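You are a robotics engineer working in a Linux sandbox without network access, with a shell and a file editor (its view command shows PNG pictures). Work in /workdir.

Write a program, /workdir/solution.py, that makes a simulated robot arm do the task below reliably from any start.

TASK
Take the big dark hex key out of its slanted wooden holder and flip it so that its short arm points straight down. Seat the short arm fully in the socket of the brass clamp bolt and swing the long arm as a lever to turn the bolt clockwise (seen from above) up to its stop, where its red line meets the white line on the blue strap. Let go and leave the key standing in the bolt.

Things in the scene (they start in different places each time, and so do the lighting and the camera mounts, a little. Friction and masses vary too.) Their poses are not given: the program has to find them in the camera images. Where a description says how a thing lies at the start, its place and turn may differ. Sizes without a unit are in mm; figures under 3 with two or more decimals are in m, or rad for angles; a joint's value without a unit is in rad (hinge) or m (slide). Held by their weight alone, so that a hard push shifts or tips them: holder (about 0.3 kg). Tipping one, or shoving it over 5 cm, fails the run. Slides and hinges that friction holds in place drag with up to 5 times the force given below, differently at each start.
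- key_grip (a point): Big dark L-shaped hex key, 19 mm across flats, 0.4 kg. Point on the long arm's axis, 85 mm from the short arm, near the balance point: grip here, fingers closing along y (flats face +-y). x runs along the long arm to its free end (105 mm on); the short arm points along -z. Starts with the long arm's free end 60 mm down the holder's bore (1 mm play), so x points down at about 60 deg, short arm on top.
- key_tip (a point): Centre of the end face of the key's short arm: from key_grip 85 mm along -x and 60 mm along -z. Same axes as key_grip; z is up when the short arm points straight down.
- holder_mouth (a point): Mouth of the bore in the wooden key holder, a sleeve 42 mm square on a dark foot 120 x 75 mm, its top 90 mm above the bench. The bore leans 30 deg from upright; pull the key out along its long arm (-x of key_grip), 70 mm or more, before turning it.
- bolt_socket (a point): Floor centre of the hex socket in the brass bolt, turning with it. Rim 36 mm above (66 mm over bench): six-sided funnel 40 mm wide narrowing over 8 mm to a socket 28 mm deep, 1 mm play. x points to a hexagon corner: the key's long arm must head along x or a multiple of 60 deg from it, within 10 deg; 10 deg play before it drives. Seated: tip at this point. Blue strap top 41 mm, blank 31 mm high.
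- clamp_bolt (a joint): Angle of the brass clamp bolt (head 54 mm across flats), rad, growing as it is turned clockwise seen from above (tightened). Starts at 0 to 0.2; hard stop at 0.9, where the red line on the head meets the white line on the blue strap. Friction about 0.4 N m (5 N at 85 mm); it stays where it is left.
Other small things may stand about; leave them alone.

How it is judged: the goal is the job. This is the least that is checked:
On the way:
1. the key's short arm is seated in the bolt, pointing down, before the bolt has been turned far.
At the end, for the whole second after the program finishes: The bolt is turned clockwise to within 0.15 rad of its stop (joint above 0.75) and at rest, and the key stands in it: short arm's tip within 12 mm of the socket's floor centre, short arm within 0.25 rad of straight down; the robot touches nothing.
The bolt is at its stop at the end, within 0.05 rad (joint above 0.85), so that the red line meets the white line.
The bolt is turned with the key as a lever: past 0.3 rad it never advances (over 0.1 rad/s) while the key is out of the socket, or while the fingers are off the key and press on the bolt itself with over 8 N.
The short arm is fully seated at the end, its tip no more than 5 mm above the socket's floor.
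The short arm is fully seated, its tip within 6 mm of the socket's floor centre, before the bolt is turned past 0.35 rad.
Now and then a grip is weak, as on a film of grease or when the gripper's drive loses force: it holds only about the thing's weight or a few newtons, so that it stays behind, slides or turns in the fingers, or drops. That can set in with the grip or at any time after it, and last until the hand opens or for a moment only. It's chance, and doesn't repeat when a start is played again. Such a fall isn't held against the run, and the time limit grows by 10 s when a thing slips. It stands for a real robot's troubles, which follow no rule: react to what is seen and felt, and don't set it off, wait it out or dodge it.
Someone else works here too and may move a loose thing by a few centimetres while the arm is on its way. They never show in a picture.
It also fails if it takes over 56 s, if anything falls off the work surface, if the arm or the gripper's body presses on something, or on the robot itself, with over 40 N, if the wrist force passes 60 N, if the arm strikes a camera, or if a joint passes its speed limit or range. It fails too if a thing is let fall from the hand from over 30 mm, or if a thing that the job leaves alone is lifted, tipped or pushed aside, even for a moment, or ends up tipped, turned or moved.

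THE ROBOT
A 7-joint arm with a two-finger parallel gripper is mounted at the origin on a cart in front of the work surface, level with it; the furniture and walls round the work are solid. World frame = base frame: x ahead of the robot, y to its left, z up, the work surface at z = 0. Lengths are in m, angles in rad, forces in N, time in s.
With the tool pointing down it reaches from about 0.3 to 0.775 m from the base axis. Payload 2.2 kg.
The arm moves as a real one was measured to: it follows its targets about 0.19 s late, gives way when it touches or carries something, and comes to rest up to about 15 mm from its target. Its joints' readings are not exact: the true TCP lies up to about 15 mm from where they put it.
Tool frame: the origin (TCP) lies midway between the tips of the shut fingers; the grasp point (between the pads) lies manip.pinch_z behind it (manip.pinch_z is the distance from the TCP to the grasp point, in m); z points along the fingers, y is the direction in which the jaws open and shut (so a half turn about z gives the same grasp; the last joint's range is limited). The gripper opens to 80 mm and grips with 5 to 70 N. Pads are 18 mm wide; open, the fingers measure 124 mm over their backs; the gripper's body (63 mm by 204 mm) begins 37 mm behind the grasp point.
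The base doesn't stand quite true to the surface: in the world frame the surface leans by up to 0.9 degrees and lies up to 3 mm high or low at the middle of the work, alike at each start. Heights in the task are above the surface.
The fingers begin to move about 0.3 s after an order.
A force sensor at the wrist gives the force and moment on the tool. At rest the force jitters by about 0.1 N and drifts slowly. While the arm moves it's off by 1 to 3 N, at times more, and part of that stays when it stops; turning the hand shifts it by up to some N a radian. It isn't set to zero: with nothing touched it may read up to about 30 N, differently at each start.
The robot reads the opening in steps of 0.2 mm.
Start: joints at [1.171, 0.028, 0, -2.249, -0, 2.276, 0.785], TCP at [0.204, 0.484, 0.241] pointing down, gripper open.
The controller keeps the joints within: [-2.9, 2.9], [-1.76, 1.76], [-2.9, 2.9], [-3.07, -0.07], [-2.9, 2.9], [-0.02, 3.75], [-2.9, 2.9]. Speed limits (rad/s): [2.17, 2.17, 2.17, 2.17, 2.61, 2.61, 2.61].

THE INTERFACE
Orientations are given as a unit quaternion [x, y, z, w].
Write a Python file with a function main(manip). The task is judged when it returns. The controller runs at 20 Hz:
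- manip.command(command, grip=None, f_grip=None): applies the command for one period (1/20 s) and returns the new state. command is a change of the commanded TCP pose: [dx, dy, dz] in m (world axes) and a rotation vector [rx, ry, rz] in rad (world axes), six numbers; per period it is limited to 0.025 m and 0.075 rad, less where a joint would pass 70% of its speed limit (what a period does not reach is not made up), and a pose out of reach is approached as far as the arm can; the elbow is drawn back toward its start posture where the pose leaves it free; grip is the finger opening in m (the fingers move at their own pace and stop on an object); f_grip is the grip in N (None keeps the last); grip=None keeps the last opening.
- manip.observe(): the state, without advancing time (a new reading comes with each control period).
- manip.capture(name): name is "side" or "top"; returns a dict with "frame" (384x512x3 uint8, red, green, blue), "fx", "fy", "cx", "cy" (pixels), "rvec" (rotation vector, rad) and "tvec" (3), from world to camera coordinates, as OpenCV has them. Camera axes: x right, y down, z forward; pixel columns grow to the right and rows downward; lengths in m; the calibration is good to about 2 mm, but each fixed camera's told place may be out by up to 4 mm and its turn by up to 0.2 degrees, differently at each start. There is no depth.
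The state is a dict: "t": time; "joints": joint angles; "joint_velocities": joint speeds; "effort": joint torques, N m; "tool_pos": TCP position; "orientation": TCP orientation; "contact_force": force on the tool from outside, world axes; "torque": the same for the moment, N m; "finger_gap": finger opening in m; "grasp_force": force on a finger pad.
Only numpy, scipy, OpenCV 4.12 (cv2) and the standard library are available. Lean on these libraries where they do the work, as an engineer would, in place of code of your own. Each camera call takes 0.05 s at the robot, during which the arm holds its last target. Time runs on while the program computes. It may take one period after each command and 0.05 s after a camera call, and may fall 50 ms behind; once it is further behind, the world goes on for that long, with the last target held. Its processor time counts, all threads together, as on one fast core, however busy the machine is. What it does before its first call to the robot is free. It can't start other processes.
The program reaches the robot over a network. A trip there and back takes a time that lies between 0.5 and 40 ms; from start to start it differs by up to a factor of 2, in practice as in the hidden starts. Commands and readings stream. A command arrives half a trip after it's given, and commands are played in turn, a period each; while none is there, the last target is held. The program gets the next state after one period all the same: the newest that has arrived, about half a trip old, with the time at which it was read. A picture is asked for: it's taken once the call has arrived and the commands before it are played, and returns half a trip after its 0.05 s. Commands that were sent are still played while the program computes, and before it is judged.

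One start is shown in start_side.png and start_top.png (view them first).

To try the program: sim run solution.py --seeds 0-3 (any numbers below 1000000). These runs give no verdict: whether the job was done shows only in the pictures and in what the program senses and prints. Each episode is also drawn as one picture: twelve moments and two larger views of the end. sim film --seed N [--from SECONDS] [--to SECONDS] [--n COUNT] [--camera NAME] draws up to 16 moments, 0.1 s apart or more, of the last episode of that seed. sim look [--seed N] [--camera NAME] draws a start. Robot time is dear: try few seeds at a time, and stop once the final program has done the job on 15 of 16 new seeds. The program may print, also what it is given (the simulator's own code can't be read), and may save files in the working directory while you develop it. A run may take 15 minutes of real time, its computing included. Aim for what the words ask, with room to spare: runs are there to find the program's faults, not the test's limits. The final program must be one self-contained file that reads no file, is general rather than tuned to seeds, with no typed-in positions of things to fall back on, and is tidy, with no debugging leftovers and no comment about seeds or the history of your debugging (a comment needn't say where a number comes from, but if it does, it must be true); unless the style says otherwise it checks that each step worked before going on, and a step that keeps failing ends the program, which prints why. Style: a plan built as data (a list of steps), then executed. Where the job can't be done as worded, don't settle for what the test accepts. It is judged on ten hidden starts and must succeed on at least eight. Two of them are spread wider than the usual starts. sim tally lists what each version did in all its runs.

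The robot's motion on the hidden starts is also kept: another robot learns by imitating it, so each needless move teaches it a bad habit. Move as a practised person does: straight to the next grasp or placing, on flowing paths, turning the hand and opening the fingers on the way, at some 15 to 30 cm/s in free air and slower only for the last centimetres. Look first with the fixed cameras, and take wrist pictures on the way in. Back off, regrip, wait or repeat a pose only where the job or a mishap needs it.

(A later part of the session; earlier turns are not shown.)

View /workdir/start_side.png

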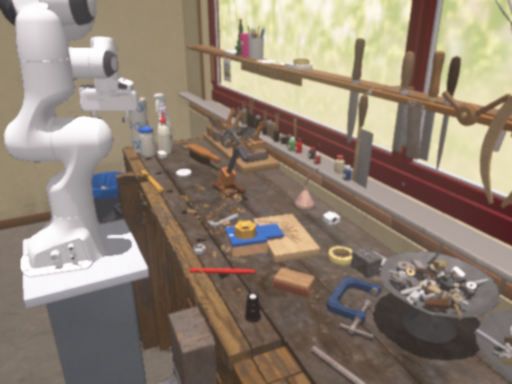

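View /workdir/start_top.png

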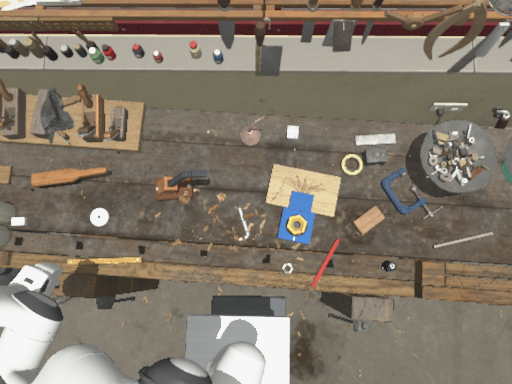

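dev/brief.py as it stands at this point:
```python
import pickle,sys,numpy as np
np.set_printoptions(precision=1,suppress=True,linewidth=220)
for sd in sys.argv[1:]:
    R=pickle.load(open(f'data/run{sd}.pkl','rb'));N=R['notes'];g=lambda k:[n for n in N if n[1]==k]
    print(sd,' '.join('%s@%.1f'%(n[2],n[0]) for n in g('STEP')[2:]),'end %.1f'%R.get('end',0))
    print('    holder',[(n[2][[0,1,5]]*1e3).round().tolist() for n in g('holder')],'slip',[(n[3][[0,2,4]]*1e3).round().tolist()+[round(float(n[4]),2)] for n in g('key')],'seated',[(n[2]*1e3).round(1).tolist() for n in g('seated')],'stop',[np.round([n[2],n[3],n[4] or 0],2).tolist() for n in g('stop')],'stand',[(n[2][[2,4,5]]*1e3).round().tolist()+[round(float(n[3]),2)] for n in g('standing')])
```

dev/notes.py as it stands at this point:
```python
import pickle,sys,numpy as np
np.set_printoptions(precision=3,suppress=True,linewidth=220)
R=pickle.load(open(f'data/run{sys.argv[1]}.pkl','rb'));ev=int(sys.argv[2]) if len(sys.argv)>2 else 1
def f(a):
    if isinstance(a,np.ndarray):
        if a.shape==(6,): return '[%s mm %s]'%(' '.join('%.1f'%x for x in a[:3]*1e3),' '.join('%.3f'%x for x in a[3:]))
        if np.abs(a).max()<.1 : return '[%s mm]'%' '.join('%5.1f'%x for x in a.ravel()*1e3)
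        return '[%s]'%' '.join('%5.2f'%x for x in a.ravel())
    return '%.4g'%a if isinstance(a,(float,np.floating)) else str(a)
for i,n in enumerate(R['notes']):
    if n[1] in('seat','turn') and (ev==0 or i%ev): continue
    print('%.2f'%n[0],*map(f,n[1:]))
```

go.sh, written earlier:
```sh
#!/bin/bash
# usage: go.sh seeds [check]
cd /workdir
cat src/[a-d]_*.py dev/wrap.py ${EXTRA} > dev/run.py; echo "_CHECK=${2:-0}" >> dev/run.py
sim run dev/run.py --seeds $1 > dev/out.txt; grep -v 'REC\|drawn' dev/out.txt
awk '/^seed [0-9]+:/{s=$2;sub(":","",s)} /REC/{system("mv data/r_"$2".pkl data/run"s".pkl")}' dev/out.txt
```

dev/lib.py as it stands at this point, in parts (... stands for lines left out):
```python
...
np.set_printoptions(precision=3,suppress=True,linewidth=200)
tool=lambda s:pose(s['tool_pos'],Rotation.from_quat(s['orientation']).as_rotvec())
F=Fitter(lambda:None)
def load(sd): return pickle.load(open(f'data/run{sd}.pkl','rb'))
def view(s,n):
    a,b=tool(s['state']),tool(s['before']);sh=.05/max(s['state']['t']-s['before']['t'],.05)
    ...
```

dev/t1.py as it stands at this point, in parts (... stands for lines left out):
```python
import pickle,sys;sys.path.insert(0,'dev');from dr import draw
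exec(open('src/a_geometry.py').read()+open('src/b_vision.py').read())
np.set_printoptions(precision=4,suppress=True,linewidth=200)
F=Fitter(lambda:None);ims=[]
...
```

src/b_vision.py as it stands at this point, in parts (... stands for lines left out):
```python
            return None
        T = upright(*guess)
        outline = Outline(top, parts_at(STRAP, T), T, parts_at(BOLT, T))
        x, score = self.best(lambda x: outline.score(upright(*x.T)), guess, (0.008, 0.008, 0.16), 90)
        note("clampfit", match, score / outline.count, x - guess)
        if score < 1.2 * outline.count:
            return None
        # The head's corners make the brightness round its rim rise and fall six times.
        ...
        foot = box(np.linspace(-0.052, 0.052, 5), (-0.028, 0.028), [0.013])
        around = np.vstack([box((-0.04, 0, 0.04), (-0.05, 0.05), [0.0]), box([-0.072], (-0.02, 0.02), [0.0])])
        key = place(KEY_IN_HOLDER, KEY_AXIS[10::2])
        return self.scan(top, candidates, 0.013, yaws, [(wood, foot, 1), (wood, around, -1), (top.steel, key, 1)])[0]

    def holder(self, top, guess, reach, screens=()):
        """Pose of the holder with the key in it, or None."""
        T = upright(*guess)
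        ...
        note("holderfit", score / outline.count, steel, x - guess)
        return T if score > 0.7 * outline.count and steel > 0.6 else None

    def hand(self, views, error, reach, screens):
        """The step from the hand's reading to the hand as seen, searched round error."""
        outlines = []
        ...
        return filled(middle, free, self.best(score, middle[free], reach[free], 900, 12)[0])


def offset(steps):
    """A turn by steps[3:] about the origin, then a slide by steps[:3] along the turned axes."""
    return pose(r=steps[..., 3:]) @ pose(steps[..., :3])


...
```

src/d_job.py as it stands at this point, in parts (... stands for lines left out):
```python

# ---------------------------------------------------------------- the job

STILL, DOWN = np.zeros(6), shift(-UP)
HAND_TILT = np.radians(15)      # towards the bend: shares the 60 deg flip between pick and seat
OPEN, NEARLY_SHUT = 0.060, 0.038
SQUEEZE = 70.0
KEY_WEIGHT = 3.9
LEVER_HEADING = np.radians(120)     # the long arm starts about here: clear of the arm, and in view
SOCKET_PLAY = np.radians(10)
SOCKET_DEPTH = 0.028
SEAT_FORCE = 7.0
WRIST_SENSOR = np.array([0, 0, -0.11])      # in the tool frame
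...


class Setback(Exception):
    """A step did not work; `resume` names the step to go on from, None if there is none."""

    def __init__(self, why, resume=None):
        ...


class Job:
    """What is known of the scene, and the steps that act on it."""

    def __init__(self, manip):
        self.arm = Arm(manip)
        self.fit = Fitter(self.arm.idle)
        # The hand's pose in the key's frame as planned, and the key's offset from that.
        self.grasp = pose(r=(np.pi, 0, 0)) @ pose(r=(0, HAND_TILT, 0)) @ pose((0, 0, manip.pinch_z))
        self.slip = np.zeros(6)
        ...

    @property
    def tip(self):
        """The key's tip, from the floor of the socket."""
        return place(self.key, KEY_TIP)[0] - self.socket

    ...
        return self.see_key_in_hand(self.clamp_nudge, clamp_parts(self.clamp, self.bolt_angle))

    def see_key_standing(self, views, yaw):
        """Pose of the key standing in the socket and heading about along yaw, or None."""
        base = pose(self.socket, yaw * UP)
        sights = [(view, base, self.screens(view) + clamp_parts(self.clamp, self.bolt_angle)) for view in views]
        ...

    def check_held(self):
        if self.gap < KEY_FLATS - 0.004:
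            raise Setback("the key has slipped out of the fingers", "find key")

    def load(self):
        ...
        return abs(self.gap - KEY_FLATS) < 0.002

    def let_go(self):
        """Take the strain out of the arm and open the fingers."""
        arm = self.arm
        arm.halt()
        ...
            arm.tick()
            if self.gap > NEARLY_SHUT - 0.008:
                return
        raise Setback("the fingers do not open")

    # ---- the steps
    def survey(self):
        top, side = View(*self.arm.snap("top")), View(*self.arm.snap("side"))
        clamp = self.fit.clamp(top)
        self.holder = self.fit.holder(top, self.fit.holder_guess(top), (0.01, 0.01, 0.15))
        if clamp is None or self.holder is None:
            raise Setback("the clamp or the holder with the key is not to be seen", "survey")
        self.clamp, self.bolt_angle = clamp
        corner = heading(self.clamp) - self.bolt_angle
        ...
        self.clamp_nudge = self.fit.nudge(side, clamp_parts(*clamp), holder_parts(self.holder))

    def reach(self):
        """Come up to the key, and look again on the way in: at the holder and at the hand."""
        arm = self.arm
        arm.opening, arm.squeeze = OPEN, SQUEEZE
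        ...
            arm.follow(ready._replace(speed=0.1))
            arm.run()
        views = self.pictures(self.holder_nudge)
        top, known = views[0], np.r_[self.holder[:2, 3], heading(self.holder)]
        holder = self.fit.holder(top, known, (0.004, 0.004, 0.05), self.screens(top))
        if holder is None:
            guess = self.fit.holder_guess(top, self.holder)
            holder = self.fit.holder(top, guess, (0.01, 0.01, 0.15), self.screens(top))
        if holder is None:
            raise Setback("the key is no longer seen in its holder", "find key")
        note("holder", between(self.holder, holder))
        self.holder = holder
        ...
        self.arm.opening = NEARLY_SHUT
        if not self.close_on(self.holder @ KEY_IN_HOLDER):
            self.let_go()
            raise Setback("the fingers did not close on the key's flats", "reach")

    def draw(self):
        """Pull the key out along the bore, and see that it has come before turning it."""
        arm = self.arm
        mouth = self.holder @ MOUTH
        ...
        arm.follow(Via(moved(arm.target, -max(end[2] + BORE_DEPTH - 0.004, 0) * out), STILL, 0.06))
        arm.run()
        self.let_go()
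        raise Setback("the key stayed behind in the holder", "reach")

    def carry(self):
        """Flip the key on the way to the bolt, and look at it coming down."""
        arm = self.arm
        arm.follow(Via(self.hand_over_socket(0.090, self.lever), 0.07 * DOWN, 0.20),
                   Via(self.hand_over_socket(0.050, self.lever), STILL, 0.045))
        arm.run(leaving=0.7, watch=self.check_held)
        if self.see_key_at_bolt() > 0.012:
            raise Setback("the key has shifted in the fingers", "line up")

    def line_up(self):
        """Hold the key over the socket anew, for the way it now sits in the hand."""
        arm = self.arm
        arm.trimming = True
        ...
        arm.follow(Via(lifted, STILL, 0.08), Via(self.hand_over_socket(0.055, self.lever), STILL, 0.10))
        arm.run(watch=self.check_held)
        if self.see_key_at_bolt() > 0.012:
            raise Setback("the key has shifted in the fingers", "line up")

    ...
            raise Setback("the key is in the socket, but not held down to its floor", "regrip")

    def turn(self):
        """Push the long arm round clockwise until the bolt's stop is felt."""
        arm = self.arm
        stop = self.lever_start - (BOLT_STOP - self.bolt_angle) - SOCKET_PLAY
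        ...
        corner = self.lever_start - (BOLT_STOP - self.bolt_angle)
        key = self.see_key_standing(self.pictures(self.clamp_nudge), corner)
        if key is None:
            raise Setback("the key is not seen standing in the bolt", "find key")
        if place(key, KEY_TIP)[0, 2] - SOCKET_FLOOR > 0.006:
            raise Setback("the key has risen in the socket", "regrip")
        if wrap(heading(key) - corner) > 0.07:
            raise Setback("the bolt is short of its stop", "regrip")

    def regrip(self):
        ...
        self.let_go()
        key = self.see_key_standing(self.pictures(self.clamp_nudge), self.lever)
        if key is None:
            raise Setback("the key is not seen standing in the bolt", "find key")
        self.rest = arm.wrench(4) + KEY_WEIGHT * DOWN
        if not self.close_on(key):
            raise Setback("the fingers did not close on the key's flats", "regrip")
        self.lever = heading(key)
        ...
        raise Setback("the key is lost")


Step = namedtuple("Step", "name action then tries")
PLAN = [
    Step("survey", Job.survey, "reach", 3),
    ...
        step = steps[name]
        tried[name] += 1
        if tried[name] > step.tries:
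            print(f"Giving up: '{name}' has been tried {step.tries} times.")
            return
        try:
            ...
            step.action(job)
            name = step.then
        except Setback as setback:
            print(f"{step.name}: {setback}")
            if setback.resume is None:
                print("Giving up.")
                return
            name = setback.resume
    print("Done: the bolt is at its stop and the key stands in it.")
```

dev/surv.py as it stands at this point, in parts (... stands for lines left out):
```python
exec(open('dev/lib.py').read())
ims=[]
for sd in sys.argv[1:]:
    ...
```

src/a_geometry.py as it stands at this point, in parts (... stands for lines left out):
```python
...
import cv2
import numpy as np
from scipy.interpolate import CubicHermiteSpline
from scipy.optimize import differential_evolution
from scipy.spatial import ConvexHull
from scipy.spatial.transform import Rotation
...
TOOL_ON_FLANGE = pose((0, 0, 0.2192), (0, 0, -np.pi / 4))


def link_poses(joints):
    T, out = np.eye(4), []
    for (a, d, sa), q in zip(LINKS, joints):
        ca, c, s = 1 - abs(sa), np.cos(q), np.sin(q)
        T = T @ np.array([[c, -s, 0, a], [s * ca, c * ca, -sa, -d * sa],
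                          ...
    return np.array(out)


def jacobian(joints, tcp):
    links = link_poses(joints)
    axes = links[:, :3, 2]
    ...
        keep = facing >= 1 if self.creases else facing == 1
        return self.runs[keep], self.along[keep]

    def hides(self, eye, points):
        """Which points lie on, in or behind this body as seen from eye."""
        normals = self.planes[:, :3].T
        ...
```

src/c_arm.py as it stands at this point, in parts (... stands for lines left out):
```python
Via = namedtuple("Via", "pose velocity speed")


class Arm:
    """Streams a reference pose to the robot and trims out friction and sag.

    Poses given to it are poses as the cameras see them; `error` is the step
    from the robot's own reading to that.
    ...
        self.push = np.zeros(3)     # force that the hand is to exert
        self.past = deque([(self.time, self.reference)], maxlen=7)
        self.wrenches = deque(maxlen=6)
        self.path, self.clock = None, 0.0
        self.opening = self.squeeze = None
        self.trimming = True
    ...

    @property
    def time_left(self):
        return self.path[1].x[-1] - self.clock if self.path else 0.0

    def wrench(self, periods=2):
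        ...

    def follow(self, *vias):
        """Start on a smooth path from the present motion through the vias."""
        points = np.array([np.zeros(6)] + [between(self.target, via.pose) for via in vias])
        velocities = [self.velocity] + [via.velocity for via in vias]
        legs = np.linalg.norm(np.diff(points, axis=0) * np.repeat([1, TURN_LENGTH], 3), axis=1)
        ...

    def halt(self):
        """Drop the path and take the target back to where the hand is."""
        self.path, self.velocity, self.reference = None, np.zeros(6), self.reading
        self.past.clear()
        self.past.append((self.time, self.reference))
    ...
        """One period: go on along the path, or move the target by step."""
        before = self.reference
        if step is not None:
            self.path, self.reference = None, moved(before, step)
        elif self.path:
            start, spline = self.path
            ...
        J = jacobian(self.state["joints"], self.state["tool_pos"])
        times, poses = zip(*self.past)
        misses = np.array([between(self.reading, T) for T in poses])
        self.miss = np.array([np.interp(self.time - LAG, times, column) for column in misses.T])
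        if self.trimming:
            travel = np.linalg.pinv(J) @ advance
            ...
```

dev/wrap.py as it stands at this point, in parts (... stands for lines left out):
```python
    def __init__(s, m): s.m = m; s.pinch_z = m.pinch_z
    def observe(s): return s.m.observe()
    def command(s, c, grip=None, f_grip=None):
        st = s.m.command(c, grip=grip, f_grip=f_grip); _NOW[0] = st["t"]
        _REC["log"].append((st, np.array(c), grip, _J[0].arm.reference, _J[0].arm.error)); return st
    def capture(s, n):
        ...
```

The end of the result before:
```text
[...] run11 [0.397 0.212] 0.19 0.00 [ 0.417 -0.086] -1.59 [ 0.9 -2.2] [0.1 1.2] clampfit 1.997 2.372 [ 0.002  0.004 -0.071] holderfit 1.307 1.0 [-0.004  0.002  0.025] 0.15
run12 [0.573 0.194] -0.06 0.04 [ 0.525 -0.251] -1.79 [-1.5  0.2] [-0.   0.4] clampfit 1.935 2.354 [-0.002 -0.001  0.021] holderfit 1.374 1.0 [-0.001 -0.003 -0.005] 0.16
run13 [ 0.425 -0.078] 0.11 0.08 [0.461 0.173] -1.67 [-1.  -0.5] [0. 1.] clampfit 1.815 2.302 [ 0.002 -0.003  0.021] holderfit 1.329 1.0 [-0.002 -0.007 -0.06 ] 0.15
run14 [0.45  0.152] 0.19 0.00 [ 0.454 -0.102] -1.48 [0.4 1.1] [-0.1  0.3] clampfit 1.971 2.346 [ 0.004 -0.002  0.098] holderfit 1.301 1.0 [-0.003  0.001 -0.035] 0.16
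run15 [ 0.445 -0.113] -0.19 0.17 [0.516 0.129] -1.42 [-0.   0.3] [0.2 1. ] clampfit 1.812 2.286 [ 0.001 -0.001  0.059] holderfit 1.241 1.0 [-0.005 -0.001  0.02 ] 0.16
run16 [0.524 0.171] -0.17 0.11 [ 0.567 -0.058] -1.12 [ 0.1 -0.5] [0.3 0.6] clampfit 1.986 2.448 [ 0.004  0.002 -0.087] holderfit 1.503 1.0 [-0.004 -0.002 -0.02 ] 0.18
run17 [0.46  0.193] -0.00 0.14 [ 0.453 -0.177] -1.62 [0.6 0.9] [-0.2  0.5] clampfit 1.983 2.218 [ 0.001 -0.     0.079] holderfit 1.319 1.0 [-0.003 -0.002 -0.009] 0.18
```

```bash
cd /workdir; python3 - <<'E'
import pickle,numpy as np
for sd in range(18):
    R=pickle.load(open(f'data/run{sd}.pkl','rb'));st={n[2]:n[0] for n in R['notes'] if n[1]=='STEP'}
    L=[l[0] for l in R['log'] if st['draw']<l[0]['t']<st.get('release',st.get('regrip',99))]
    print(sd,min(s['grasp_force'] for s in L).__round__(1),np.round([min(s['finger_gap'] for s in L),max(s['finger_gap'] for s in L)],4),end=' | ')
E
python3 - <<'E'
b=open('src/b_vision.py').read()
b=b.replace("guess, (0.008, 0.008, 0.16), 90)","guess, (0.011, 0.011, 0.16), 90)").replace("if score < 1.2 * outline.count","if score < 1.5 * outline.count")
i=b.index("    def holder(self");j=b.index("    def hand(self")
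b=b[:i]+'''    def holder(self, top, near=None, screens=()):
        """Pose of the holder with the key in it, or None; near is where it was last seen."""
        x = self.holder_guess(top, near)
        for reach in ((0.016, 0.016, 0.18), (0.003, 0.003, 0.04)):
            T = upright(*x)
            outline = Outline(top, holder_parts(T), T, screens)
            x, score = self.best(lambda x: outline.score(upright(*x.T)), x, reach, 90, 10)
        T = upright(*x)
        steel = top.steel_at(place(T @ KEY_IN_HOLDER, KEY_AXIS[None, 14:])).mean()
        note("holderfit", score / max(outline.count, 1), steel)
        return T if score > 0.9 * outline.count and steel > 0.8 else None

'''+b[j:]
b=b.replace("self.scan(top, candidates, 0.013, yaws, [(wood, foot, 1), (wood, around, -1), (top.steel, key, 1)])[0]","self.scan(top, candidates, 0.013, yaws, [(wood, foot, 1), (wood, around, -1), (top.steel, key, 1)])[0]")
open('src/b_vision.py','w').write(b)
d=open('src/d_job.py').read()
d=d.replace("self.fit.holder(top, self.fit.holder_guess(top), (0.01, 0.01, 0.15))","self.fit.holder(top)")
i=d.index("        top, known =");j=d.index("        if holder is None:\n            raise")
d=d[:i]+"        holder = self.fit.holder(views[0], self.holder, self.screens(views[0]))\n"+d[j:]
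open('src/d_job.py','w').write(d)
E
cat > dev/t4.py <<'E'
exec(open('dev/lib.py').read())
out=[];note=lambda *a:out.append(a[1:])
rng=np.random.default_rng(0)
for sd in range(18):
    name,V,a,b=list(pairs(load(sd)))[1];top=V[0];H=moved(top.tool,np.zeros(6));sc=hand_parts(top,H)+link_parts(top,H);r=[]
    for k in range(4):
        an=rng.uniform(0,7);near=moved(a['holder'],np.r_[.045*np.cos(an),.045*np.sin(an),0,0,0,rng.uniform(-.25,.25)]*(k>0));t=time.process_time()
        T=F.holder(top,near,sc);r.append(None if T is None else (between(a['holder'],T)[[0,1,5]]*1e3).round().tolist())
    print(sd,r,np.round(out,2)[:,0],round(time.process_time()-t,3));out.clear()
E
OMP_NUM_THREADS=1 python3 dev/t4.py
```

```text
0 69.3 [0.0184 0.0199] | 1 69.3 [0.0186 0.0186] | 2 69.5 [0.0186 0.0186] | 3 69.7 [0.0186 0.0186] | 4 68.4 [0.0186 0.0186] | 5 69.4 [0.0186 0.0186] | 6 68.8 [0.0186 0.0186] | 7 69.4 [0.0186 0.0186] | 8 29.6 [0.0186 0.0188] | 9 69.5 [0.0186 0.0186] | 10 69.7 [0.0186 0.0186] | 11 68.9 [0.0186 0.0186] | 12 69.5 [0.0186 0.0186] | 13 68.5 [0.0186 0.0186] | 14 69.6 [0.0186 0.0186] | 15 68.5 [0.0186 0.0186] | 16 69.8 [0.0186 0.0186] | 17 69.5 [0.0186 0.0186] | 0 [[-0.0, 0.0, 9.0], [-0.0, -0.0, 8.0], [-0.0, -0.0, 8.0], [-0.0, -0.0, 8.0]] [1.37 1.37 1.37 1.37] 0.13
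1 [[-0.0, 1.0, 5.0], [-0.0, 1.0, 4.0], [-0.0, 1.0, 4.0], [-0.0, 1.0, 5.0]] [1.41 1.41 1.41 1.41] 0.097
2 [[-1.0, 1.0, 4.0], [-1.0, 1.0, 4.0], [-1.0, 1.0, 3.0], [-1.0, 1.0, 4.0]] [1.25 1.25 1.25 1.25] 0.096
3 [[-0.0, 2.0, 0.0], [-0.0, 2.0, 0.0], [-0.0, 2.0, -0.0], [-0.0, 2.0, 0.0]] [1.32 1.32 1.32 1.32] 0.091
4 [[-0.0, -0.0, 8.0], [-0.0, -0.0, 6.0], [-0.0, -0.0, 5.0], [-0.0, -0.0, 5.0]] [1.42 1.42 1.42 1.42] 0.117
5 [[-0.0, 1.0, 8.0], [-0.0, 1.0, 8.0], [-0.0, 1.0, 6.0], [-0.0, 1.0, 7.0]] [1.46 1.46 1.46 1.46] 0.107
6 [[-0.0, 0.0, 4.0], [-0.0, 0.0, 4.0], [-0.0, 0.0, 3.0], [-0.0, 0.0, 3.0]] [1.31 1.31 1.31 1.31] 0.114
7 [[1.0, 1.0, -5.0], [0.0, 1.0, -5.0], [1.0, 1.0, -6.0], [1.0, 1.0, -5.0]] [1.41 1.41 1.41 1.41] 0.098
8 [[-0.0, 0.0, 2.0], [-0.0, 0.0, 2.0], [-0.0, 0.0, 1.0], [-0.0, 0.0, 3.0]] [1.48 1.48 1.48 1.48] 0.11
9 [[0.0, 1.0, -1.0], [0.0, 1.0, -2.0], [0.0, 1.0, -0.0], [0.0, 1.0, -1.0]] [1.46 1.46 1.46 1.46] 0.085
10 [[-0.0, 1.0, -0.0], [-0.0, 1.0, -0.0], [-0.0, 1.0, 0.0], [-0.0, 1.0, 0.0]] [1.26 1.26 1.26 1.26] 0.085
11 [[0.0, 3.0, -5.0], [0.0, 3.0, -5.0], [-0.0, 3.0, -5.0], [0.0, 3.0, -5.0]] [1.32 1.32 1.33 1.32] 0.101
12 [[1.0, 1.0, -6.0], [0.0, 1.0, -3.0], [0.0, 1.0, -4.0], [0.0, 1.0, -3.0]] [1.41 1.4  1.4  1.41] 0.086
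13 [[-0.0, 0.0, 0.0], [-0.0, 0.0, 3.0], [-0.0, -0.0, 4.0], [-0.0, 0.0, 3.0]] [1.3 1.3 1.3 1.3] 0.112
14 [[-0.0, 0.0, -1.0], [-0.0, 1.0, -1.0], [0.0, 0.0, -1.0], [0.0, 0.0, -2.0]] [1.37 1.37 1.37 1.37] 0.104
15 [[-0.0, 0.0, -5.0], [-0.0, 0.0, -5.0], [-0.0, 0.0, -6.0], [-0.0, 0.0, -4.0]] [1.18 1.18 1.18 1.18] 0.122
16 [[-0.0, 1.0, -4.0], [-0.0, 0.0, -3.0], [-0.0, 0.0, -4.0], [-0.0, 1.0, -4.0]] [1.52 1.52 1.53 1.53] 0.099
17 [[-0.0, 2.0, 3.0], [-0.0, 2.0, 3.0], [-0.0, 2.0, 3.0], [-0.0, 2.0, 4.0]] [1.3 1.3 1.3 1.3] 0.095
```

```bash
cd /workdir; python3 - <<'E'
a=open('src/a_geometry.py').read()
a=a.replace("import differential_evolution","import differential_evolution, least_squares")
a=a.replace('''

def link_poses''','''JOINT_RANGE = np.array([(-2.9, 2.9), (-1.76, 1.76), (-2.9, 2.9), (-3.07, -0.07),
                        (-2.9, 2.9), (-0.02, 3.75), (-2.9, 2.9)])


def link_poses''')
a=a.replace('''def jacobian(''','''def tool_pose(joints):
    return link_poses(joints)[-1] @ TOOL_ON_FLANGE


def joints_for(T):
    """Joints, well within their ranges and with the elbow up, that put the tool at T; or None."""
    def misses(q):
        return np.r_[between(T, tool_pose(q)), 0.002 * q[2]]

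    def slopes(q):
        return np.vstack([jacobian(q, tool_pose(q)[:3, 3]), 0.002 * np.eye(7)[2]])

    start = (np.arctan2(T[1, 3], T[0, 3]), 0.3, 0, -2.2, 0, 2.5, 0)
    fit = least_squares(misses, start, slopes, (JOINT_RANGE + (0.2, -0.2)).T, max_nfev=30)
    return fit.x if np.abs(fit.fun).max() < 0.002 else None


def jacobian(''')
a=a.replace('''    def hides(self''','''    def distance(self, points):
        """A lower bound on how far each point is outside this body."""
        return (points @ self.planes[:, :3].T + self.planes[:, 3]).max(-1)

    def hides(self''')
a=a.replace('''BOLT = [''','''BLANK = [Solid(box((0.050, 0.170), (-0.100, 0.100), (0, 0.031)), step=1),
         Solid(box((-0.050, 0.050), (-0.050, 0.050), (0, 0.031)), step=1)]
BOLT = [''')
open('src/a_geometry.py','w').write(a)

c=open('src/c_arm.py').read()
c=c.replace("self.path, self.clock = None, 0.0","self.legs, self.clock = deque(), 0.0")
c=c.replace("return self.path[1].x[-1] - self.clock if self.path else 0.0","return sum(spline.x[-1] for _, spline in self.legs) - self.clock")
i=c.index("        points = np.array([np.zeros");j=c.index("    def halt")
c=c[:i]+'''        start, velocity = self.reference, self.velocity
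        self.legs, self.clock = deque(), 0.0
        for via in vias:
            step = between(start, moved(via.pose, -self.error))
            span = max(travel_length(step) / via.speed, 3 * PERIOD)
            self.legs.append((start, CubicHermiteSpline([0, span], [STILL, step], [velocity, via.velocity])))
            start, velocity = moved(start, step), via.velocity

    def swing_to(self, joints, speed, *then):
        """Start towards a posture by the way its joints go, which keeps them within range."""
        start = self.state["joints"]
        count = int(np.abs(joints - start).max()) + 1
        poses = [moved(tool_pose(q), self.error) for q in np.linspace(start, joints, count + 1)]
        chords = [between(a, b) for a, b in zip(poses, poses[2:])]
        velocities = [speed * chord / travel_length(chord) for chord in chords] + [STILL]
        self.follow(*(Via(T, velocity, speed) for T, velocity in zip(poses[1:], velocities)), *then)

'''+c[j:]
c=c.replace("self.path, self.velocity, self.reference = None, np.zeros(6), self.reading","self.follow()\n        self.velocity, self.reference = STILL, self.reading")
i=c.index("            self.path, self.reference = None");j=c.index("        advance =")
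c=c[:i]+'''            self.follow()
            self.reference = moved(before, step)
        elif self.legs:
            self.clock += PERIOD
            while self.legs:
                start, spline = self.legs[0]
                self.reference = moved(start, spline(min(self.clock, spline.x[-1])))
                if self.clock < spline.x[-1]:
                    break
                self.legs.popleft()
                self.clock = self.clock - spline.x[-1] if self.legs else 0.0
'''+c[j:]
c=c.replace('''

class Arm:''','''STILL, DOWN = np.zeros(6), shift(-UP)


def travel_length(step):
    return np.linalg.norm(step * np.repeat([1, TURN_LENGTH], 3))


class Arm:''')
c=c.replace('''        self.miss = np.array([np.interp(self.time - LAG, times, column) for column in misses.T])''','''        self.miss = np.array([np.interp(self.time - LAG, times, column) for column in misses.T])''')
open('src/c_arm.py','w').write(c)

b=open('src/b_vision.py').read()
b=b.replace('''

def offset(steps)''','''
    def lying_guess(self, top, first):
        """Rough pose of a key lying on its side where the first picture showed none, or None."""
        fresh = top.steel * (1 - cv2.dilate(first, np.ones((3, 3))))
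        candidates = cv2.blur(fresh, (5, 5)) > 0.6
        found = []
        for side in (np.pi / 2, -np.pi / 2):
            flat = pose(KEY_FLATS / 2 * UP, (side, 0, 0))
            template = [(fresh, place(flat, KEY_AXIS[arm]), 1) for arm in KEY_ARMS]
            x, match = self.scan(top, candidates, KEY_FLATS, np.arange(-np.pi, np.pi, 0.08),
                                 template + [(fresh, place(flat, KEY_FLANKS), -1)])
            found.append((match, upright(*x) @ flat))
        match, key = max(found, key=lambda pair: pair[0])
        note("lying", match, key[:3, 3])
        return key if match > 1.2 else None


def offset(steps)''')
open('src/b_vision.py','w').write(b)
E
cat > src/d_job.py <<'E'


# ---------------------------------------------------------------- the job

OPEN, NEARLY_SHUT = 0.060, 0.038
SQUEEZE = 70.0
KEY_WEIGHT = 3.9
HAND_TILT = np.radians(15)          # towards the bend: shares the 60 deg flip between pick and seat
BENCH_TILT = np.radians(20)         # for a lying key: near its slanted flats, yet clear of the bench
LEVER_HEADING = np.radians(120)     # the long arm starts about here: within reach and in view
SOCKET_PLAY = np.radians(10)
SEAT_FORCE = 7.0
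WRIST_SENSOR = np.array([0, 0, -0.11])      # in the tool frame
STOP_MOMENT, MOST_MOMENT = 0.8, 3.2         # above the running friction; in all
SURE = 0.6

# Searches over the key's offset (x, y, z, roll, pitch, yaw): how far to go, and what is usual.
Search = namedtuple("Search", "reach spread")
ON_FLATS = Search((0.010, 0.003, 0.008, 0, 0.12, 0), (0.003, 0.001, 0.003, 1, 0.03, 1))
FROM_BENCH = Search((0.008, 0.006, 0.006, 0.25, 0.08, 0.08), (0.003, 0.002, 0.002, 0.08, 0.03, 0.03))
STANDING = Search((0, 0, 0.015, 0.04, 0.06, 0.25), (1, 1, 0.002, 0.015, 0.015, 0.1))
LYING = Search((0.008, 0.035, 0.008, 0.5, 0.1, 0.3), (0.005, 0.002, 0.005, 0.04, 0.05, 0.02))
SLIP_RANGE = (-0.10, 0, -0.02, 0, -1.4, 0), (0.10, 0, 0.05, 0, 1.4, 0)
SAGGING = np.r_[-KEY_TIP, 0, 0.055, 0]      # a key left in the socket, from the socket's floor


class Setback(Exception):
    """A step did not work; `resume` names the step to go on from, None if there is none."""

    def __init__(self, why, resume=None):
        super().__init__(why)
        self.resume = resume


def back_off(hand, distance):
    return hand @ pose((0, 0, -distance))


class Job:
    """What is known of the scene, and the steps that act on it."""

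    def __init__(self, manip):
        self.arm = Arm(manip)
        self.fit = Fitter(self.arm.idle)
        self.home = self.arm.hand
        self.usual_grasp = pose(r=(np.pi, 0, 0)) @ pose(r=(0, HAND_TILT, 0)) @ pose((0, 0, manip.pinch_z))
        # The hand's pose in the key's frame as planned, and the key's offset from that.
        self.grasp, self.slip, self.from_bench = self.usual_grasp, np.zeros(6), False
        self.holder = self.clamp = self.bolt_angle = self.first_steel = self.lying = None
        self.holder_nudge = self.clamp_nudge = None
        self.lever = self.lever_start = None    # headings of the long arm: now, and when first seated
        self.rest = np.zeros(6)                 # the wrist's reading with the key hanging free
        self.friction = None

    # ---- what is known

    @property
    def held(self):
        """The key's pose in the hand."""
        return np.linalg.inv(self.grasp) @ offset(self.slip)

    @property
    def key(self):
        return self.arm.hand @ self.held

    @property
    def socket(self):
        return self.clamp[:3, 3] + SOCKET_FLOOR * UP

    @property
    def tip(self):
        """The key's tip, from the floor of the socket."""
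        return place(self.key, KEY_TIP)[0] - self.socket

    @property
    def corner_at_stop(self):
        """Heading of the socket's corner that the long arm lies in, with the bolt at its stop."""
        return self.lever_start - (BOLT_STOP - self.bolt_angle)

    @property
    def gap(self):
        return self.arm.state["finger_gap"]

    def hand_over_socket(self, height):
        """The hand's pose for the key lined up with the socket, its tip this high over the floor."""
        return pose(self.socket + height * UP, self.lever * UP) @ pose(-KEY_TIP) @ np.linalg.inv(self.held)

    def clearance(self, hand):
        """How far the hand's body at this pose stays from the bench, the clamp and the holder."""
        points = place(hand, PALM.runs.reshape(-1, 3))
        parts = parts_at(STRAP + BOLT + BLANK, self.clamp) + parts_at(HOLDER, self.holder)
        return min(points[:, 2].min(), *(solid.distance(place(np.linalg.inv(T), points)).min() for solid, T in parts))

    # ---- looking and feeling

    def pictures(self, nudge):
        top = self.arm.snap("top")
        self.arm.tick()
        side = self.arm.snap("side")
        self.arm.tick()
        return [View(*top), View(*side, nudge)]

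    def arm_parts(self, view):
        hand = moved(view.tool, self.arm.error)
        return hand_parts(view, hand) + link_parts(view, hand)

    def screens(self, view):
        return self.arm_parts(view) + clamp_parts(self.clamp, self.bolt_angle) + parts_at(HOLDER, self.holder)

    def see_key_in_hand(self, nudge):
        """Measure the hand and how the key sits in it; returns how far the key has slipped."""
        arm, views, before = self.arm, self.pictures(nudge), self.held
        arm.error = self.fit.hand(views, arm.error, 0.008, lambda hand: parts_at(KEY, hand @ before))
        sights = [(view, moved(view.tool, arm.error) @ np.linalg.inv(self.grasp), self.screens(view))
                  for view in views]
        if self.from_bench:
            slip, sure = self.fit.key(sights, self.slip, *FROM_BENCH)
        else:
            slip, sure = self.fit.key(sights, self.slip * (1, 0, 1, 1, 1, 1), *ON_FLATS)
            if sure < 0.8:
                note("narrow", slip, sure)
                guess = self.fit.key_guess(sights, *SLIP_RANGE)
                other, surer = self.fit.key(sights, guess, ON_FLATS.reach, 5 * np.array(ON_FLATS.spread))
                if surer > sure + 0.1:
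                    slip, sure = other, surer
        note("key", arm.error, slip, sure)
        self.check_held()
        if sure < SURE:
            return np.inf
        self.slip = slip
        return np.linalg.norm(place(self.held, KEY_TIP) - place(before, KEY_TIP))

    def see_key_standing(self, views, yaw):
        """Pose of the key standing in the socket and heading about along yaw, or None."""
        base = pose(self.socket, yaw * UP)
        found, sure = self.fit.key([(view, base, self.screens(view)) for view in views], SAGGING, *STANDING)
        note("standing", found - shift(-KEY_TIP), sure)
        return base @ offset(found) if sure > SURE else None

    def see_key_lying(self, views, key):
        """The pose of a key lying about at the given pose, or None."""
        for _ in range(2):
            found, sure = self.fit.key([(view, key, self.screens(view)) for view in views], STILL, *LYING)
            key = key @ offset(found)
        note("lies", key[:3, 3], key[2, :3], sure)
        return key if sure > SURE else None

    def check_held(self):
        if self.gap < KEY_FLATS - 0.004:
            raise Setback("the key has slipped out of the fingers", "find key")

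    def load(self):
        """Force on the key's tip, and the moment about the bolt's axis that resists tightening."""
        wrench = self.arm.wrench() - self.rest
        lever = place(self.arm.hand, WRIST_SENSOR)[0] - self.socket
        return wrench[:3], wrench[5] + np.cross(lever, wrench[:3])[2]

    # ---- moves shared by the steps

    def close_on(self, key, resume):
        """Move in on the key at this pose and grip its flats."""
        arm, grasp = self.arm, key @ self.grasp
        aside = between(arm.target, grasp)[:3] @ grasp[:3, :3]
        vias = [Via(grasp, STILL, 0.08)]
        if aside[2] > 0.025 and np.linalg.norm(aside[:2]) > 0.016:     # get in line first
            vias.insert(0, Via(back_off(grasp, 0.04), 0.03 * shift(grasp[:3, 2]), 0.07))
        arm.follow(*vias)
        free = arm.wrench(6)
        while arm.time_left > 0.15:
            arm.opening = NEARLY_SHUT if arm.time_left < 0.7 else OPEN
            arm.tick()
            if np.linalg.norm((arm.wrench() - free)[:3]) > 8:
                self.let_go()
                raise Setback("the hand met something on its way to the key", resume)
        self.rest = arm.wrench(4) + KEY_WEIGHT * DOWN
        self.squeeze()
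        self.slip = between(np.eye(4), self.grasp @ np.linalg.inv(arm.hand) @ key) * (1, 0, 1, 0, 1, 0)
        note("grip", self.slip, self.gap, arm.state["grasp_force"])
        if abs(self.gap - KEY_FLATS) > 0.002:
            self.let_go()
            raise Setback("the fingers did not close on the key's flats", resume)

    def squeeze(self):
        arm = self.arm
        arm.opening = 0.0
        for _ in range(30):
            arm.tick()
            if not arm.time_left and (arm.state["grasp_force"] > 2 or self.gap < 0.01):
                break
        arm.tick()
        arm.halt()

    def let_go(self):
        """Take the strain out of the arm and open the fingers."""
        arm = self.arm
        arm.halt()
        arm.push, arm.trimming = np.zeros(3), True
        arm.hold(0.1)
        arm.opening = OPEN
        for _ in range(30):
            arm.tick()
            if self.gap > NEARLY_SHUT - 0.008:
                return
        raise Setback("the fingers do not open")

    # ---- the steps

    def survey(self):
        top, side = View(*self.arm.snap("top")), View(*self.arm.snap("side"))
        clamp, self.holder = self.fit.clamp(top), self.fit.holder(top)
        if clamp is None or self.holder is None:
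            raise Setback("the clamp or the holder with the key is not to be seen", "survey")
        self.clamp, self.bolt_angle = clamp
        corner = heading(self.clamp) - self.bolt_angle
        self.lever = self.lever_start = LEVER_HEADING + wrap(corner - LEVER_HEADING, np.pi / 3)
        self.holder_nudge = self.fit.nudge(side, holder_parts(self.holder))
        self.clamp_nudge = self.fit.nudge(side, clamp_parts(*clamp), holder_parts(self.holder))
        key = top.project(place(self.holder @ KEY_IN_HOLDER, KEY_AXIS)).astype(np.int32)
        self.first_steel = cv2.polylines(top.steel.copy(), [key], False, 0, 12)

    def reach(self):
        """Come up to the key, and look again on the way in: at the holder and at the hand."""
        arm = self.arm
        arm.opening, arm.squeeze = OPEN, SQUEEZE
        grasp = self.holder @ KEY_IN_HOLDER @ self.grasp
        ready = back_off(grasp, 0.045)
        if np.linalg.norm(between(arm.hand, grasp)[:3]) > 0.15:
            arm.follow(Via(back_off(grasp, 0.100), 0.09 * shift(grasp[:3, 2]), 0.21), Via(ready, STILL, 0.055))
            arm.run(leaving=0.85)
        else:
            arm.follow(Via(ready, STILL, 0.1))
            arm.run()
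        views = self.pictures(self.holder_nudge)
        holder = self.fit.holder(views[0], self.holder, self.arm_parts(views[0]))
        if holder is None:
            raise Setback("the key is no longer seen in its holder", "find key")
        note("holder", between(self.holder, holder))
        self.holder = holder
        arm.error = self.fit.hand(views, arm.error, 0.022, lambda hand: holder_parts(holder))
        note("hand", arm.error)

    def grip(self):
        self.close_on(self.holder @ KEY_IN_HOLDER, "reach")

    def draw(self):
        """Pull the key out along the bore, and see that it has come before turning it."""
        arm = self.arm
        mouth = self.holder @ MOUTH
        out = shift((mouth @ pose(r=(0, KEY_DROOP / 2, 0)))[:3, 2])
        arm.push = KEY_WEIGHT * UP
        arm.follow(Via(moved(arm.target, 0.070 * out), 0.08 * out, 0.075),
                   Via(moved(arm.target, 0.100 * out), STILL, 0.05))
        arm.run(leaving=0.45, watch=self.check_held)
        if self.see_key_in_hand(self.holder_nudge) < 0.008:
            return
        arm.run(watch=self.check_held)
        if np.isinf(self.see_key_in_hand(self.holder_nudge)):
            raise Setback("the fingers hold something, but the key is not seen in them")
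        end = place(np.linalg.inv(mouth) @ self.key, KEY_END)[0]
        if end[2] > 0.003 or np.linalg.norm(end[:2]) > 0.02:
            arm.follow(Via(moved(arm.target, max(0.03 - end[2], 0) * out), STILL, 0.08))
            arm.run(watch=self.check_held)
            return
        arm.follow(Via(moved(arm.target, -max(end[2] + BORE_DEPTH - 0.004, 0) * out), STILL, 0.06))
        arm.run()
        self.let_go()
        raise Setback("the key stayed behind in the holder", "reach")

    def carry(self):
        """Flip the key on the way to the bolt, and look at it coming down."""
        arm = self.arm
        arm.follow(Via(self.hand_over_socket(0.090), 0.07 * DOWN, 0.20),
                   Via(self.hand_over_socket(0.050), STILL, 0.045))
        arm.run(leaving=0.7, watch=self.check_held)
        if self.see_key_in_hand(self.clamp_nudge) > 0.012:
            raise Setback("the key has shifted in the fingers", "line up")

    def seat(self):
        """Lower the short arm into the socket, giving way to the funnel, and see it seated."""
        arm = self.arm
        if self.tip[2] > 0.040:
            arm.follow(Via(self.hand_over_socket(0.036), 0.025 * DOWN, 0.028))
            arm.run(watch=self.check_held)
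            self.rest = arm.wrench(6)
        lowest, stuck, bottomed = self.tip[2], 0, False
        while stuck < 30 and lowest > -0.008 and not bottomed:
            force, _ = self.load()
            arm.trimming = force[2] < 2.0 and np.linalg.norm(force[:2]) < 2.0
            aside = 0.006 * (force[:2] - np.clip(force[:2], -0.6, 0.6))
            sink = 0.035 * np.clip(1 - force[2] / SEAT_FORCE, -0.5, 1)
            arm.tick(PERIOD * shift(np.r_[aside, -sink]))
            self.check_held()
            note("seat", self.tip, force)
            lowest, stuck = (self.tip[2], 0) if self.tip[2] < lowest - 0.001 else (lowest, stuck + 1)
            bottomed = lowest < 0.008 and stuck >= 3 and force[2] > 3.5
        if bottomed and not self.from_bench:        # take up some of the play while looking
            turned = pose(self.socket, -0.07 * UP) @ pose(-self.socket) @ arm.target
            arm.velocity = STILL
            arm.follow(Via(turned, between(arm.target, turned) / 0.18, 0.052))
        else:
            arm.halt()
        slipped = self.see_key_in_hand(self.clamp_nudge)
        note("seated", self.tip, slipped)
        if np.isinf(slipped) or self.tip[2] > 0.020 or np.linalg.norm(self.tip[:2]) > 0.012:
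            raise Setback("the key has not gone into the socket", "line up")
        if self.from_bench or slipped > 0.008 or not bottomed:
            raise Setback("the key is in the socket, but not held fit for turning", "regrip")

    def turn(self):
        """Push the long arm round clockwise until the bolt's stop is felt."""
        arm = self.arm
        pivot = place(self.key, KEY_TIP)[0]
        arm.trimming, drive, rate, running = False, 0.0, 0.3, []
        for _ in range(120):
            force, moment = self.load()
            self.lever = heading(self.key)
            left = wrap(self.lever - self.corner_at_stop + SOCKET_PLAY)
            if 0.15 < left < 0.6:
                running.append(moment)
                self.friction = np.median(running)
            if left < 0.1 and moment > min((self.friction or MOST_MOMENT) + STOP_MOMENT, MOST_MOMENT):
                note("stop", left, moment, self.friction, self.gap)
                return
            if moment > MOST_MOMENT or left < -0.3 or abs(self.gap - KEY_FLATS) > 0.004:
                break
            # The hand is led round the arc; a push along the arc takes on what the bolt resists.
            outward = self.key[:3, 0]
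            rate = min(0.6, rate + 0.15, max(0.2, 2.5 * (left - 0.05)))
            drive += 0.3 * (np.clip(0.6 * moment / -KEY_TIP[0], 0, 22) - drive)
            arm.push = KEY_WEIGHT * UP + drive * np.cross(outward, UP)
            swing = np.cross(-rate * UP, arm.target[:3, 3] - pivot)
            ease = 0.002 * ((force @ outward) * outward + (force[2] - 4.0) * UP)
            arm.tick(PERIOD * np.r_[swing + ease, -rate * UP])
            pivot += PERIOD * ease
            note("turn", left, moment, np.array([force @ outward, force @ np.cross(outward, UP), force[2]]), self.tip,
                 arm.miss, self.gap)
        raise Setback("the grip gave way, or the bolt stuck, before the stop was felt", "regrip")

    def release(self):
        """Let go, draw back, and see the key standing seated in the bolt at its stop."""
        arm = self.arm
        self.let_go()
        arm.follow(Via(back_off(arm.hand, 0.07), STILL, 0.10))
        arm.run(leaving=0.1)
        key = self.see_key_standing(self.pictures(self.clamp_nudge), self.corner_at_stop)
        if key is None:
            raise Setback("the key is not seen standing in the bolt", "find key")
        if place(key, KEY_TIP)[0, 2] - SOCKET_FLOOR > 0.006:
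            raise Setback("the key has risen in the socket", "regrip")
        # Left to its weight, the key settles along the socket's corner and so shows the bolt's angle.
        if wrap(heading(key) - self.corner_at_stop) > 0.05:
            raise Setback("the bolt is short of its stop", "regrip")

    # ---- steps taken only after a setback

    def line_up(self):
        """Hold the key over the socket anew, for the way it now sits in the hand."""
        arm = self.arm
        arm.trimming = True
        lifted = moved(arm.target, -max(0.055 - self.tip[2], 0) * DOWN)
        arm.follow(Via(lifted, STILL, 0.08), Via(self.hand_over_socket(0.055), STILL, 0.10))
        arm.run(watch=self.check_held)
        if self.see_key_in_hand(self.clamp_nudge) > 0.012:
            raise Setback("the key has shifted in the fingers", "line up")

    def regrip(self):
        """Open, leaving the key in the socket, and grip it afresh from above."""
        arm = self.arm
        self.let_go()
        self.grasp = self.usual_grasp
        if self.from_bench:
            arm.follow(Via(back_off(arm.hand, 0.06), STILL, 0.10))
            arm.run()
            standing = pose(self.socket, self.lever * UP) @ offset(SAGGING)
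            self.grasp, joints = self.easiest_grasp([self.grasp], lambda grasp: back_off(standing @ grasp, 0.06))
            arm.swing_to(joints, 0.15)
            arm.run()
            self.from_bench = False
        elif arm.hand[:3, 0] @ (np.cos(self.lever), np.sin(self.lever), 0) < 0:
            self.grasp = self.grasp @ pose(r=np.pi * UP)
        views = self.pictures(self.clamp_nudge)
        arm.error = self.fit.hand(views, arm.error, 0.008, lambda hand: [])
        key = self.see_key_standing(views, self.lever)
        if key is None:
            raise Setback("the key is not seen standing in the bolt", "find key")
        self.close_on(key, "regrip")
        self.lever = heading(key)
        arm.push = KEY_WEIGHT * UP
        arm.follow(Via(self.hand_over_socket(self.tip[2]), STILL, 0.05))
        arm.run()

    def easiest_grasp(self, grasps, hand_for):
        """The first grasp that the arm can take, either way round, and the joints for it."""
        for grasp in grasps:
            options = []
            for turned in (grasp, grasp @ pose(r=np.pi * UP)):
                self.arm.idle()
                joints = joints_for(hand_for(turned))
                if joints is not None:
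                    options.append((turned, joints))
            if options:
                return min(options, key=lambda option: abs(option[1][6] - self.arm.state["joints"][6]))
        raise Setback("the key lies where the hand cannot get at it")

    def find_key(self):
        """Look for the key in the holder, in the socket and on the bench, moving the arm out of view."""
        arm = self.arm
        self.let_go()
        for attempt in range(3):
            if attempt:
                away = between(arm.hand, self.home)
                away *= min(1, 0.2 / travel_length(away))
                away[2] = max(0.2 - arm.hand[2, 3], away[2])
                arm.follow(Via(moved(arm.hand, away), STILL, 0.18))
                arm.run()
            views = self.pictures(self.clamp_nudge)
            top = views[0]
            holder = self.fit.holder(top, self.holder, self.arm_parts(top))
            if holder is not None:
                self.holder, self.grasp, self.from_bench = holder, self.usual_grasp, False
                raise Setback("the key is in its holder", "reach")
            if self.see_key_standing(views, self.lever) is not None:
                self.from_bench = attempt > 0 or self.from_bench
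                raise Setback("the key stands in the socket", "regrip")
            guess = self.fit.lying_guess(top, self.first_steel)
            if guess is not None and not top.hidden(place(guess, KEY_AXIS), self.arm_parts(top)).any():
                self.lying = self.see_key_lying(views, guess)
                if self.lying is not None:
                    return
        raise Setback("the key is nowhere to be seen")

    def pick_up(self):
        """Take the lying key with the fingertips, by the flats that face nearest sideways."""
        arm, key = self.arm, self.lying
        side = np.sign(key[2, 1])
        self.from_bench, self.slip = True, np.zeros(6)

        def tilted(along, tilt):
            return pose((along, 0, 0), (np.pi - side * (np.pi / 2 - tilt), 0, 0))

        grasps = [tilted(along, BENCH_TILT) for along in (0, -0.015, 0.015, -0.03, 0.03, 0.05)]
        grasps = [grasp for grasp in grasps if self.clearance(key @ grasp) > 0.006]
        grasp, joints = self.easiest_grasp(grasps, lambda grasp: moved(key @ grasp, -0.12 * DOWN))
        arm.opening = NEARLY_SHUT + 0.008
        arm.swing_to(joints, 0.18, Via(back_off(key @ grasp, 0.04), STILL, 0.10))
        arm.run()
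        arm.hold(LAG)
        views = self.pictures(self.clamp_nudge)
        arm.error = self.fit.hand(views, arm.error, 0.012, lambda hand: [])
        key = self.see_key_lying(views, key)
        if key is None:
            raise Setback("the key is not where it lay", "find key")
        arm.follow(Via(back_off(key @ grasp, 0.004), STILL, 0.04))
        free = arm.wrench(4)
        while arm.time_left and (arm.wrench() - free)[2] < 8:
            arm.tick()
        # The lower finger rests on the bench, and the hand sinks as the fingers come together.
        arm.halt()
        arm.trimming, arm.push = False, -9.0 * UP
        for arm.opening in np.linspace(arm.opening, KEY_FLATS + 0.005, 16):
            arm.tick()
        arm.hold(FINGER_LAG)
        self.squeeze()
        note("picked", between(key @ grasp, arm.hand), self.gap, arm.wrench() - free)
        # Lifted, the key rolls until its flats lie on the pads.
        self.grasp = tilted(grasp[0, 3], np.radians(30)) @ pose(r=np.pi * UP * (grasp[0, 0] < 0))
        arm.trimming, arm.push = True, KEY_WEIGHT * UP
        arm.follow(Via(moved(arm.hand, -0.14 * DOWN), STILL, 0.10))
        arm.run(watch=self.check_held)
        if np.isinf(self.see_key_in_hand(self.clamp_nudge)):
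            raise Setback("the fingers hold something, but the key is not seen in them")

    def bring(self):
        """Bring the key from the bench over the socket, heading so that the slanted hand has room."""
        arm, first = self.arm, self.lever_start
        options = []
        for self.lever in first + np.pi / 3 * np.arange(-1, 4):
            arm.idle()
            joints = [joints_for(self.hand_over_socket(height)) for height in (0.13, 0.0)]
            if all(q is not None for q in joints) and self.clearance(self.hand_over_socket(0)) > 0.003:
                options.append((abs(self.lever - np.pi), self.lever, joints[0]))
        if not options:
            raise Setback("the key cannot be brought upright into the socket as it is held")
        _, self.lever, joints = min(options, key=lambda option: option[0])
        self.lever_start = self.lever
        arm.swing_to(joints, 0.18, Via(self.hand_over_socket(0.055), STILL, 0.08))
        arm.run(watch=self.check_held)
        if self.see_key_in_hand(self.clamp_nudge) > 0.012:
            raise Setback("the key has shifted in the fingers", "line up")


Step = namedtuple("Step", "name action then tries")
PLAN = [
    Step("survey", Job.survey, "reach", 3),
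    Step("reach", Job.reach, "grip", 5),
    Step("grip", Job.grip, "draw", 5),
    Step("draw", Job.draw, "carry", 4),
    Step("carry", Job.carry, "seat", 4),
    Step("seat", Job.seat, "turn", 7),
    Step("turn", Job.turn, "release", 4),
    Step("release", Job.release, None, 3),
    # Only after a setback:
    Step("line up", Job.line_up, "seat", 6),
    Step("regrip", Job.regrip, "seat", 4),
    Step("find key", Job.find_key, "pick up", 4),
    Step("pick up", Job.pick_up, "bring", 3),
    Step("bring", Job.bring, "seat", 3),
]


def main(manip):
    job, steps, tried = Job(manip), {step.name: step for step in PLAN}, Counter()
    name = PLAN[0].name
    while name:
        step = steps[name]
        tried[name] += 1
        if tried[name] > step.tries:
            print(f"Giving up: '{name}' has been tried {step.tries} times.")
            return
        try:
            note("STEP", step.name)
            step.action(job)
            name = step.then
        except Setback as setback:
            print(f"{step.name}: {setback}")
            if setback.resume is None:
                print("Giving up.")
                return
            name = setback.resume
    print("Done: the bolt is at its stop and the key stands in it.")
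E
python3 - <<'E'
w=open('dev/wrap.py').read()
w=w.replace('''        st = s.m.command(''','''        grip, f_grip = _fault(grip, f_grip)
        st = s.m.command(''')
w=w.replace("_J = []",'''_J = []
_FAULT = None   # (step, delay, duration or None=until opened, opening or None, force)
_FS = {"over": False}
def _fault(grip, f):
    if not _FAULT or _FS["over"]: return grip, f
    step, delay, dur, gap, force = _FAULT
    t0 = [n[0] for n in _REC["notes"] if n[1] == "STEP" and n[2] == step]
    if not t0 or _NOW[0] < t0[0] + delay: return grip, f
    if (dur is not None and _NOW[0] > t0[0] + delay + dur) or (grip or 0) > 0.03:
        _FS["over"] = True; return grip, f
    return (grip if gap is None else gap), force''')
open('dev/wrap.py','w').write(w)
g=open('dev/go.sh').read()
g=g.replace('echo "_CHECK=${2:-0}" >> dev/run.py','echo "_CHECK=${2:-0}" >> dev/run.py; echo "_FAULT=${3:-None}" >> dev/run.py')
open('dev/go.sh','w').write(g)
E
dev/go.sh 13 0; python3 dev/brief.py 13;  dev/go.sh 20 0 '("draw",0,None,0.0196,5)'; python3 dev/notes.py 20 0;  dev/go.sh 21 0 '("carry",1.2,0.5,0.026,5)'; python3 dev/notes.py 21 0
```

```text
seed 13: ran (17.72 s)
  peaks (forces smoothed over 0.04 s; joint_speed as a share of its limit): {'wrist_N': 10.12, 'joint_speed': 0.62}
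  printed:
    Done: the bolt is at its stop and the key stands in it.
    t end 16.31
1 run
13 grip@3.2 draw@4.3 carry@5.8 seat@8.1 turn@12.2 release@14.8 end 16.3
    holder [[0.0, 0.0, -0.0]] slip [[2.0, 1.0, -3.0, 0.97], [2.0, 2.0, -16.0, 0.94], [1.0, 2.0, -14.0, 0.86]] seated [[-0.1, -1.6, 0.8]] stop [[-0.07, 1.71, 0.9]] stand [[-0.0, 60.0, -31.0, 0.88]]
seed 20: ran (24.58 s)
  peaks (forces smoothed over 0.04 s; joint_speed as a share of its limit): {'wrist_N': 10.83, 'joint_speed': 0.4}
  printed:
    draw: the key stayed behind in the holder
    Done: the bolt is at its stop and the key stands in it.
    t end 23.18
1 run
0.00 STEP survey
0.21 clampfit 1.974 2.29 [  3.2   0.5 -74.7 mm]
0.36 holderfit 1.328 1
0.41 STEP reach
4.28 holderfit 1.384 1
4.28 holder [-0.4 0.4 0.0 mm 0.000 0.000 0.004]
4.38 hand [-5.5 -4.0 -4.4 mm 0.000 0.000 0.000]
4.38 STEP grip
5.58 grip [-2.6 0.0 4.0 mm -0.000 0.000 -0.000] 0.01862 69.82
5.58 STEP draw
7.16 narrow [-4.2 2.0 -0.6 mm -0.000 0.008 -0.000] 0.02941
7.51 key [-4.4 -3.9 -4.8 mm 0.000 0.000 0.000] [72.2 -2.6 -2.3 mm 0.000 -0.026 0.000] 0.9406
7.98 key [-4.3 -4.2 -4.6 mm 0.000 0.000 0.000] [72.9 -0.4 -2.1 mm 0.000 0.024 0.000] 0.9676
8.93 STEP reach
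10.26 holderfit 1.333 0.9991
10.26 holder [6.2 -7.2 0.0 mm 0.000 0.000 0.011]
10.36 hand [-4.6 -4.6 -3.7 mm 0.000 0.000 0.000]
10.36 STEP grip
11.51 grip [-2.0 0.0 5.3 mm -0.000 0.004 -0.000] 0.01862 69.84
11.51 STEP draw
13.07 key [-4.2 -4.2 -5.0 mm 0.000 0.000 0.000] [-3.5 -1.9 5.4 mm -0.000 0.003 -0.000] 0.9691
13.07 STEP carry
16.34 key [-7.1 -3.7 -3.0 mm 0.000 0.000 0.000] [-4.6 -0.4 4.8 mm -0.000 0.008 -0.000] 0.9583
16.34 STEP seat
19.06 key [-7.7 -3.7 -2.3 mm 0.000 0.000 0.000] [-4.9 -0.1 4.7 mm -0.000 0.005 -0.000] 0.9286
19.06 seated [  0.4   0.6   0.6 mm] 0.0004951
19.06 STEP turn
21.61 stop -0.06406 2.253 1.4 0.01862
21.61 STEP release
23.18 standing [0.0 0.0 -0.3 mm -0.001 0.058 -0.014] 0.8704
seed 21: ran (15.54 s)
  peaks (forces smoothed over 0.04 s; joint_speed as a share of its limit): {'wrist_N': 5.35, 'joint_speed': 0.58}
  printed:
    carry: the key has slipped out of the fingers
    find key: the key is nowhere to be seen
    Giving up.
    t end 14.14
1 run
0.00 STEP survey
0.16 clampfit 1.967 2.394 [  4.9   1.2  39.8 mm]
0.36 holderfit 1.425 1
0.41 STEP reach
3.26 holderfit 1.354 1
3.26 holder [0.0 -0.3 0.0 mm 0.000 0.000 0.001]
3.41 hand [-1.8 8.4 -7.1 mm 0.000 0.000 0.000]
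3.41 STEP grip
4.61 grip [2.3 -0.0 0.8 mm -0.000 0.002 0.000] 0.01862 68.93
4.61 STEP draw
6.22 key [-2.1 7.2 -6.2 mm 0.000 0.000 0.000] [2.0 0.3 0.7 mm -0.000 0.001 0.000] 0.9706
6.22 STEP carry
8.47 narrow [2.1 -0.0 10.7 mm -0.000 0.165 0.000] 0.05556
8.78 key [-2.7 5.1 0.3 mm 0.000 0.000 0.000] [-62.6 -3.8 15.6 mm 0.000 0.882 0.000] 0.7296
8.78 STEP find key
9.82 holderfit 0.5225 0.1724
9.93 standing [0.0 0.0 -1.0 mm -0.000 0.054 -0.100] 0.125
10.18 lying 1.805 [ 0.36  0.09  0.01]
11.63 holderfit 0.798 0.6617
11.78 standing [0.0 0.0 -1.0 mm 0.000 0.057 -0.074] 0.2572
12.08 lying 1.78 [ 0.18  0.32  0.01]
13.59 holderfit 1.185 0
13.74 standing [0.0 0.0 -0.3 mm 0.001 0.058 -0.074] 0.2619
14.14 lying 1.438 [ 0.25  0.37  0.01]
```

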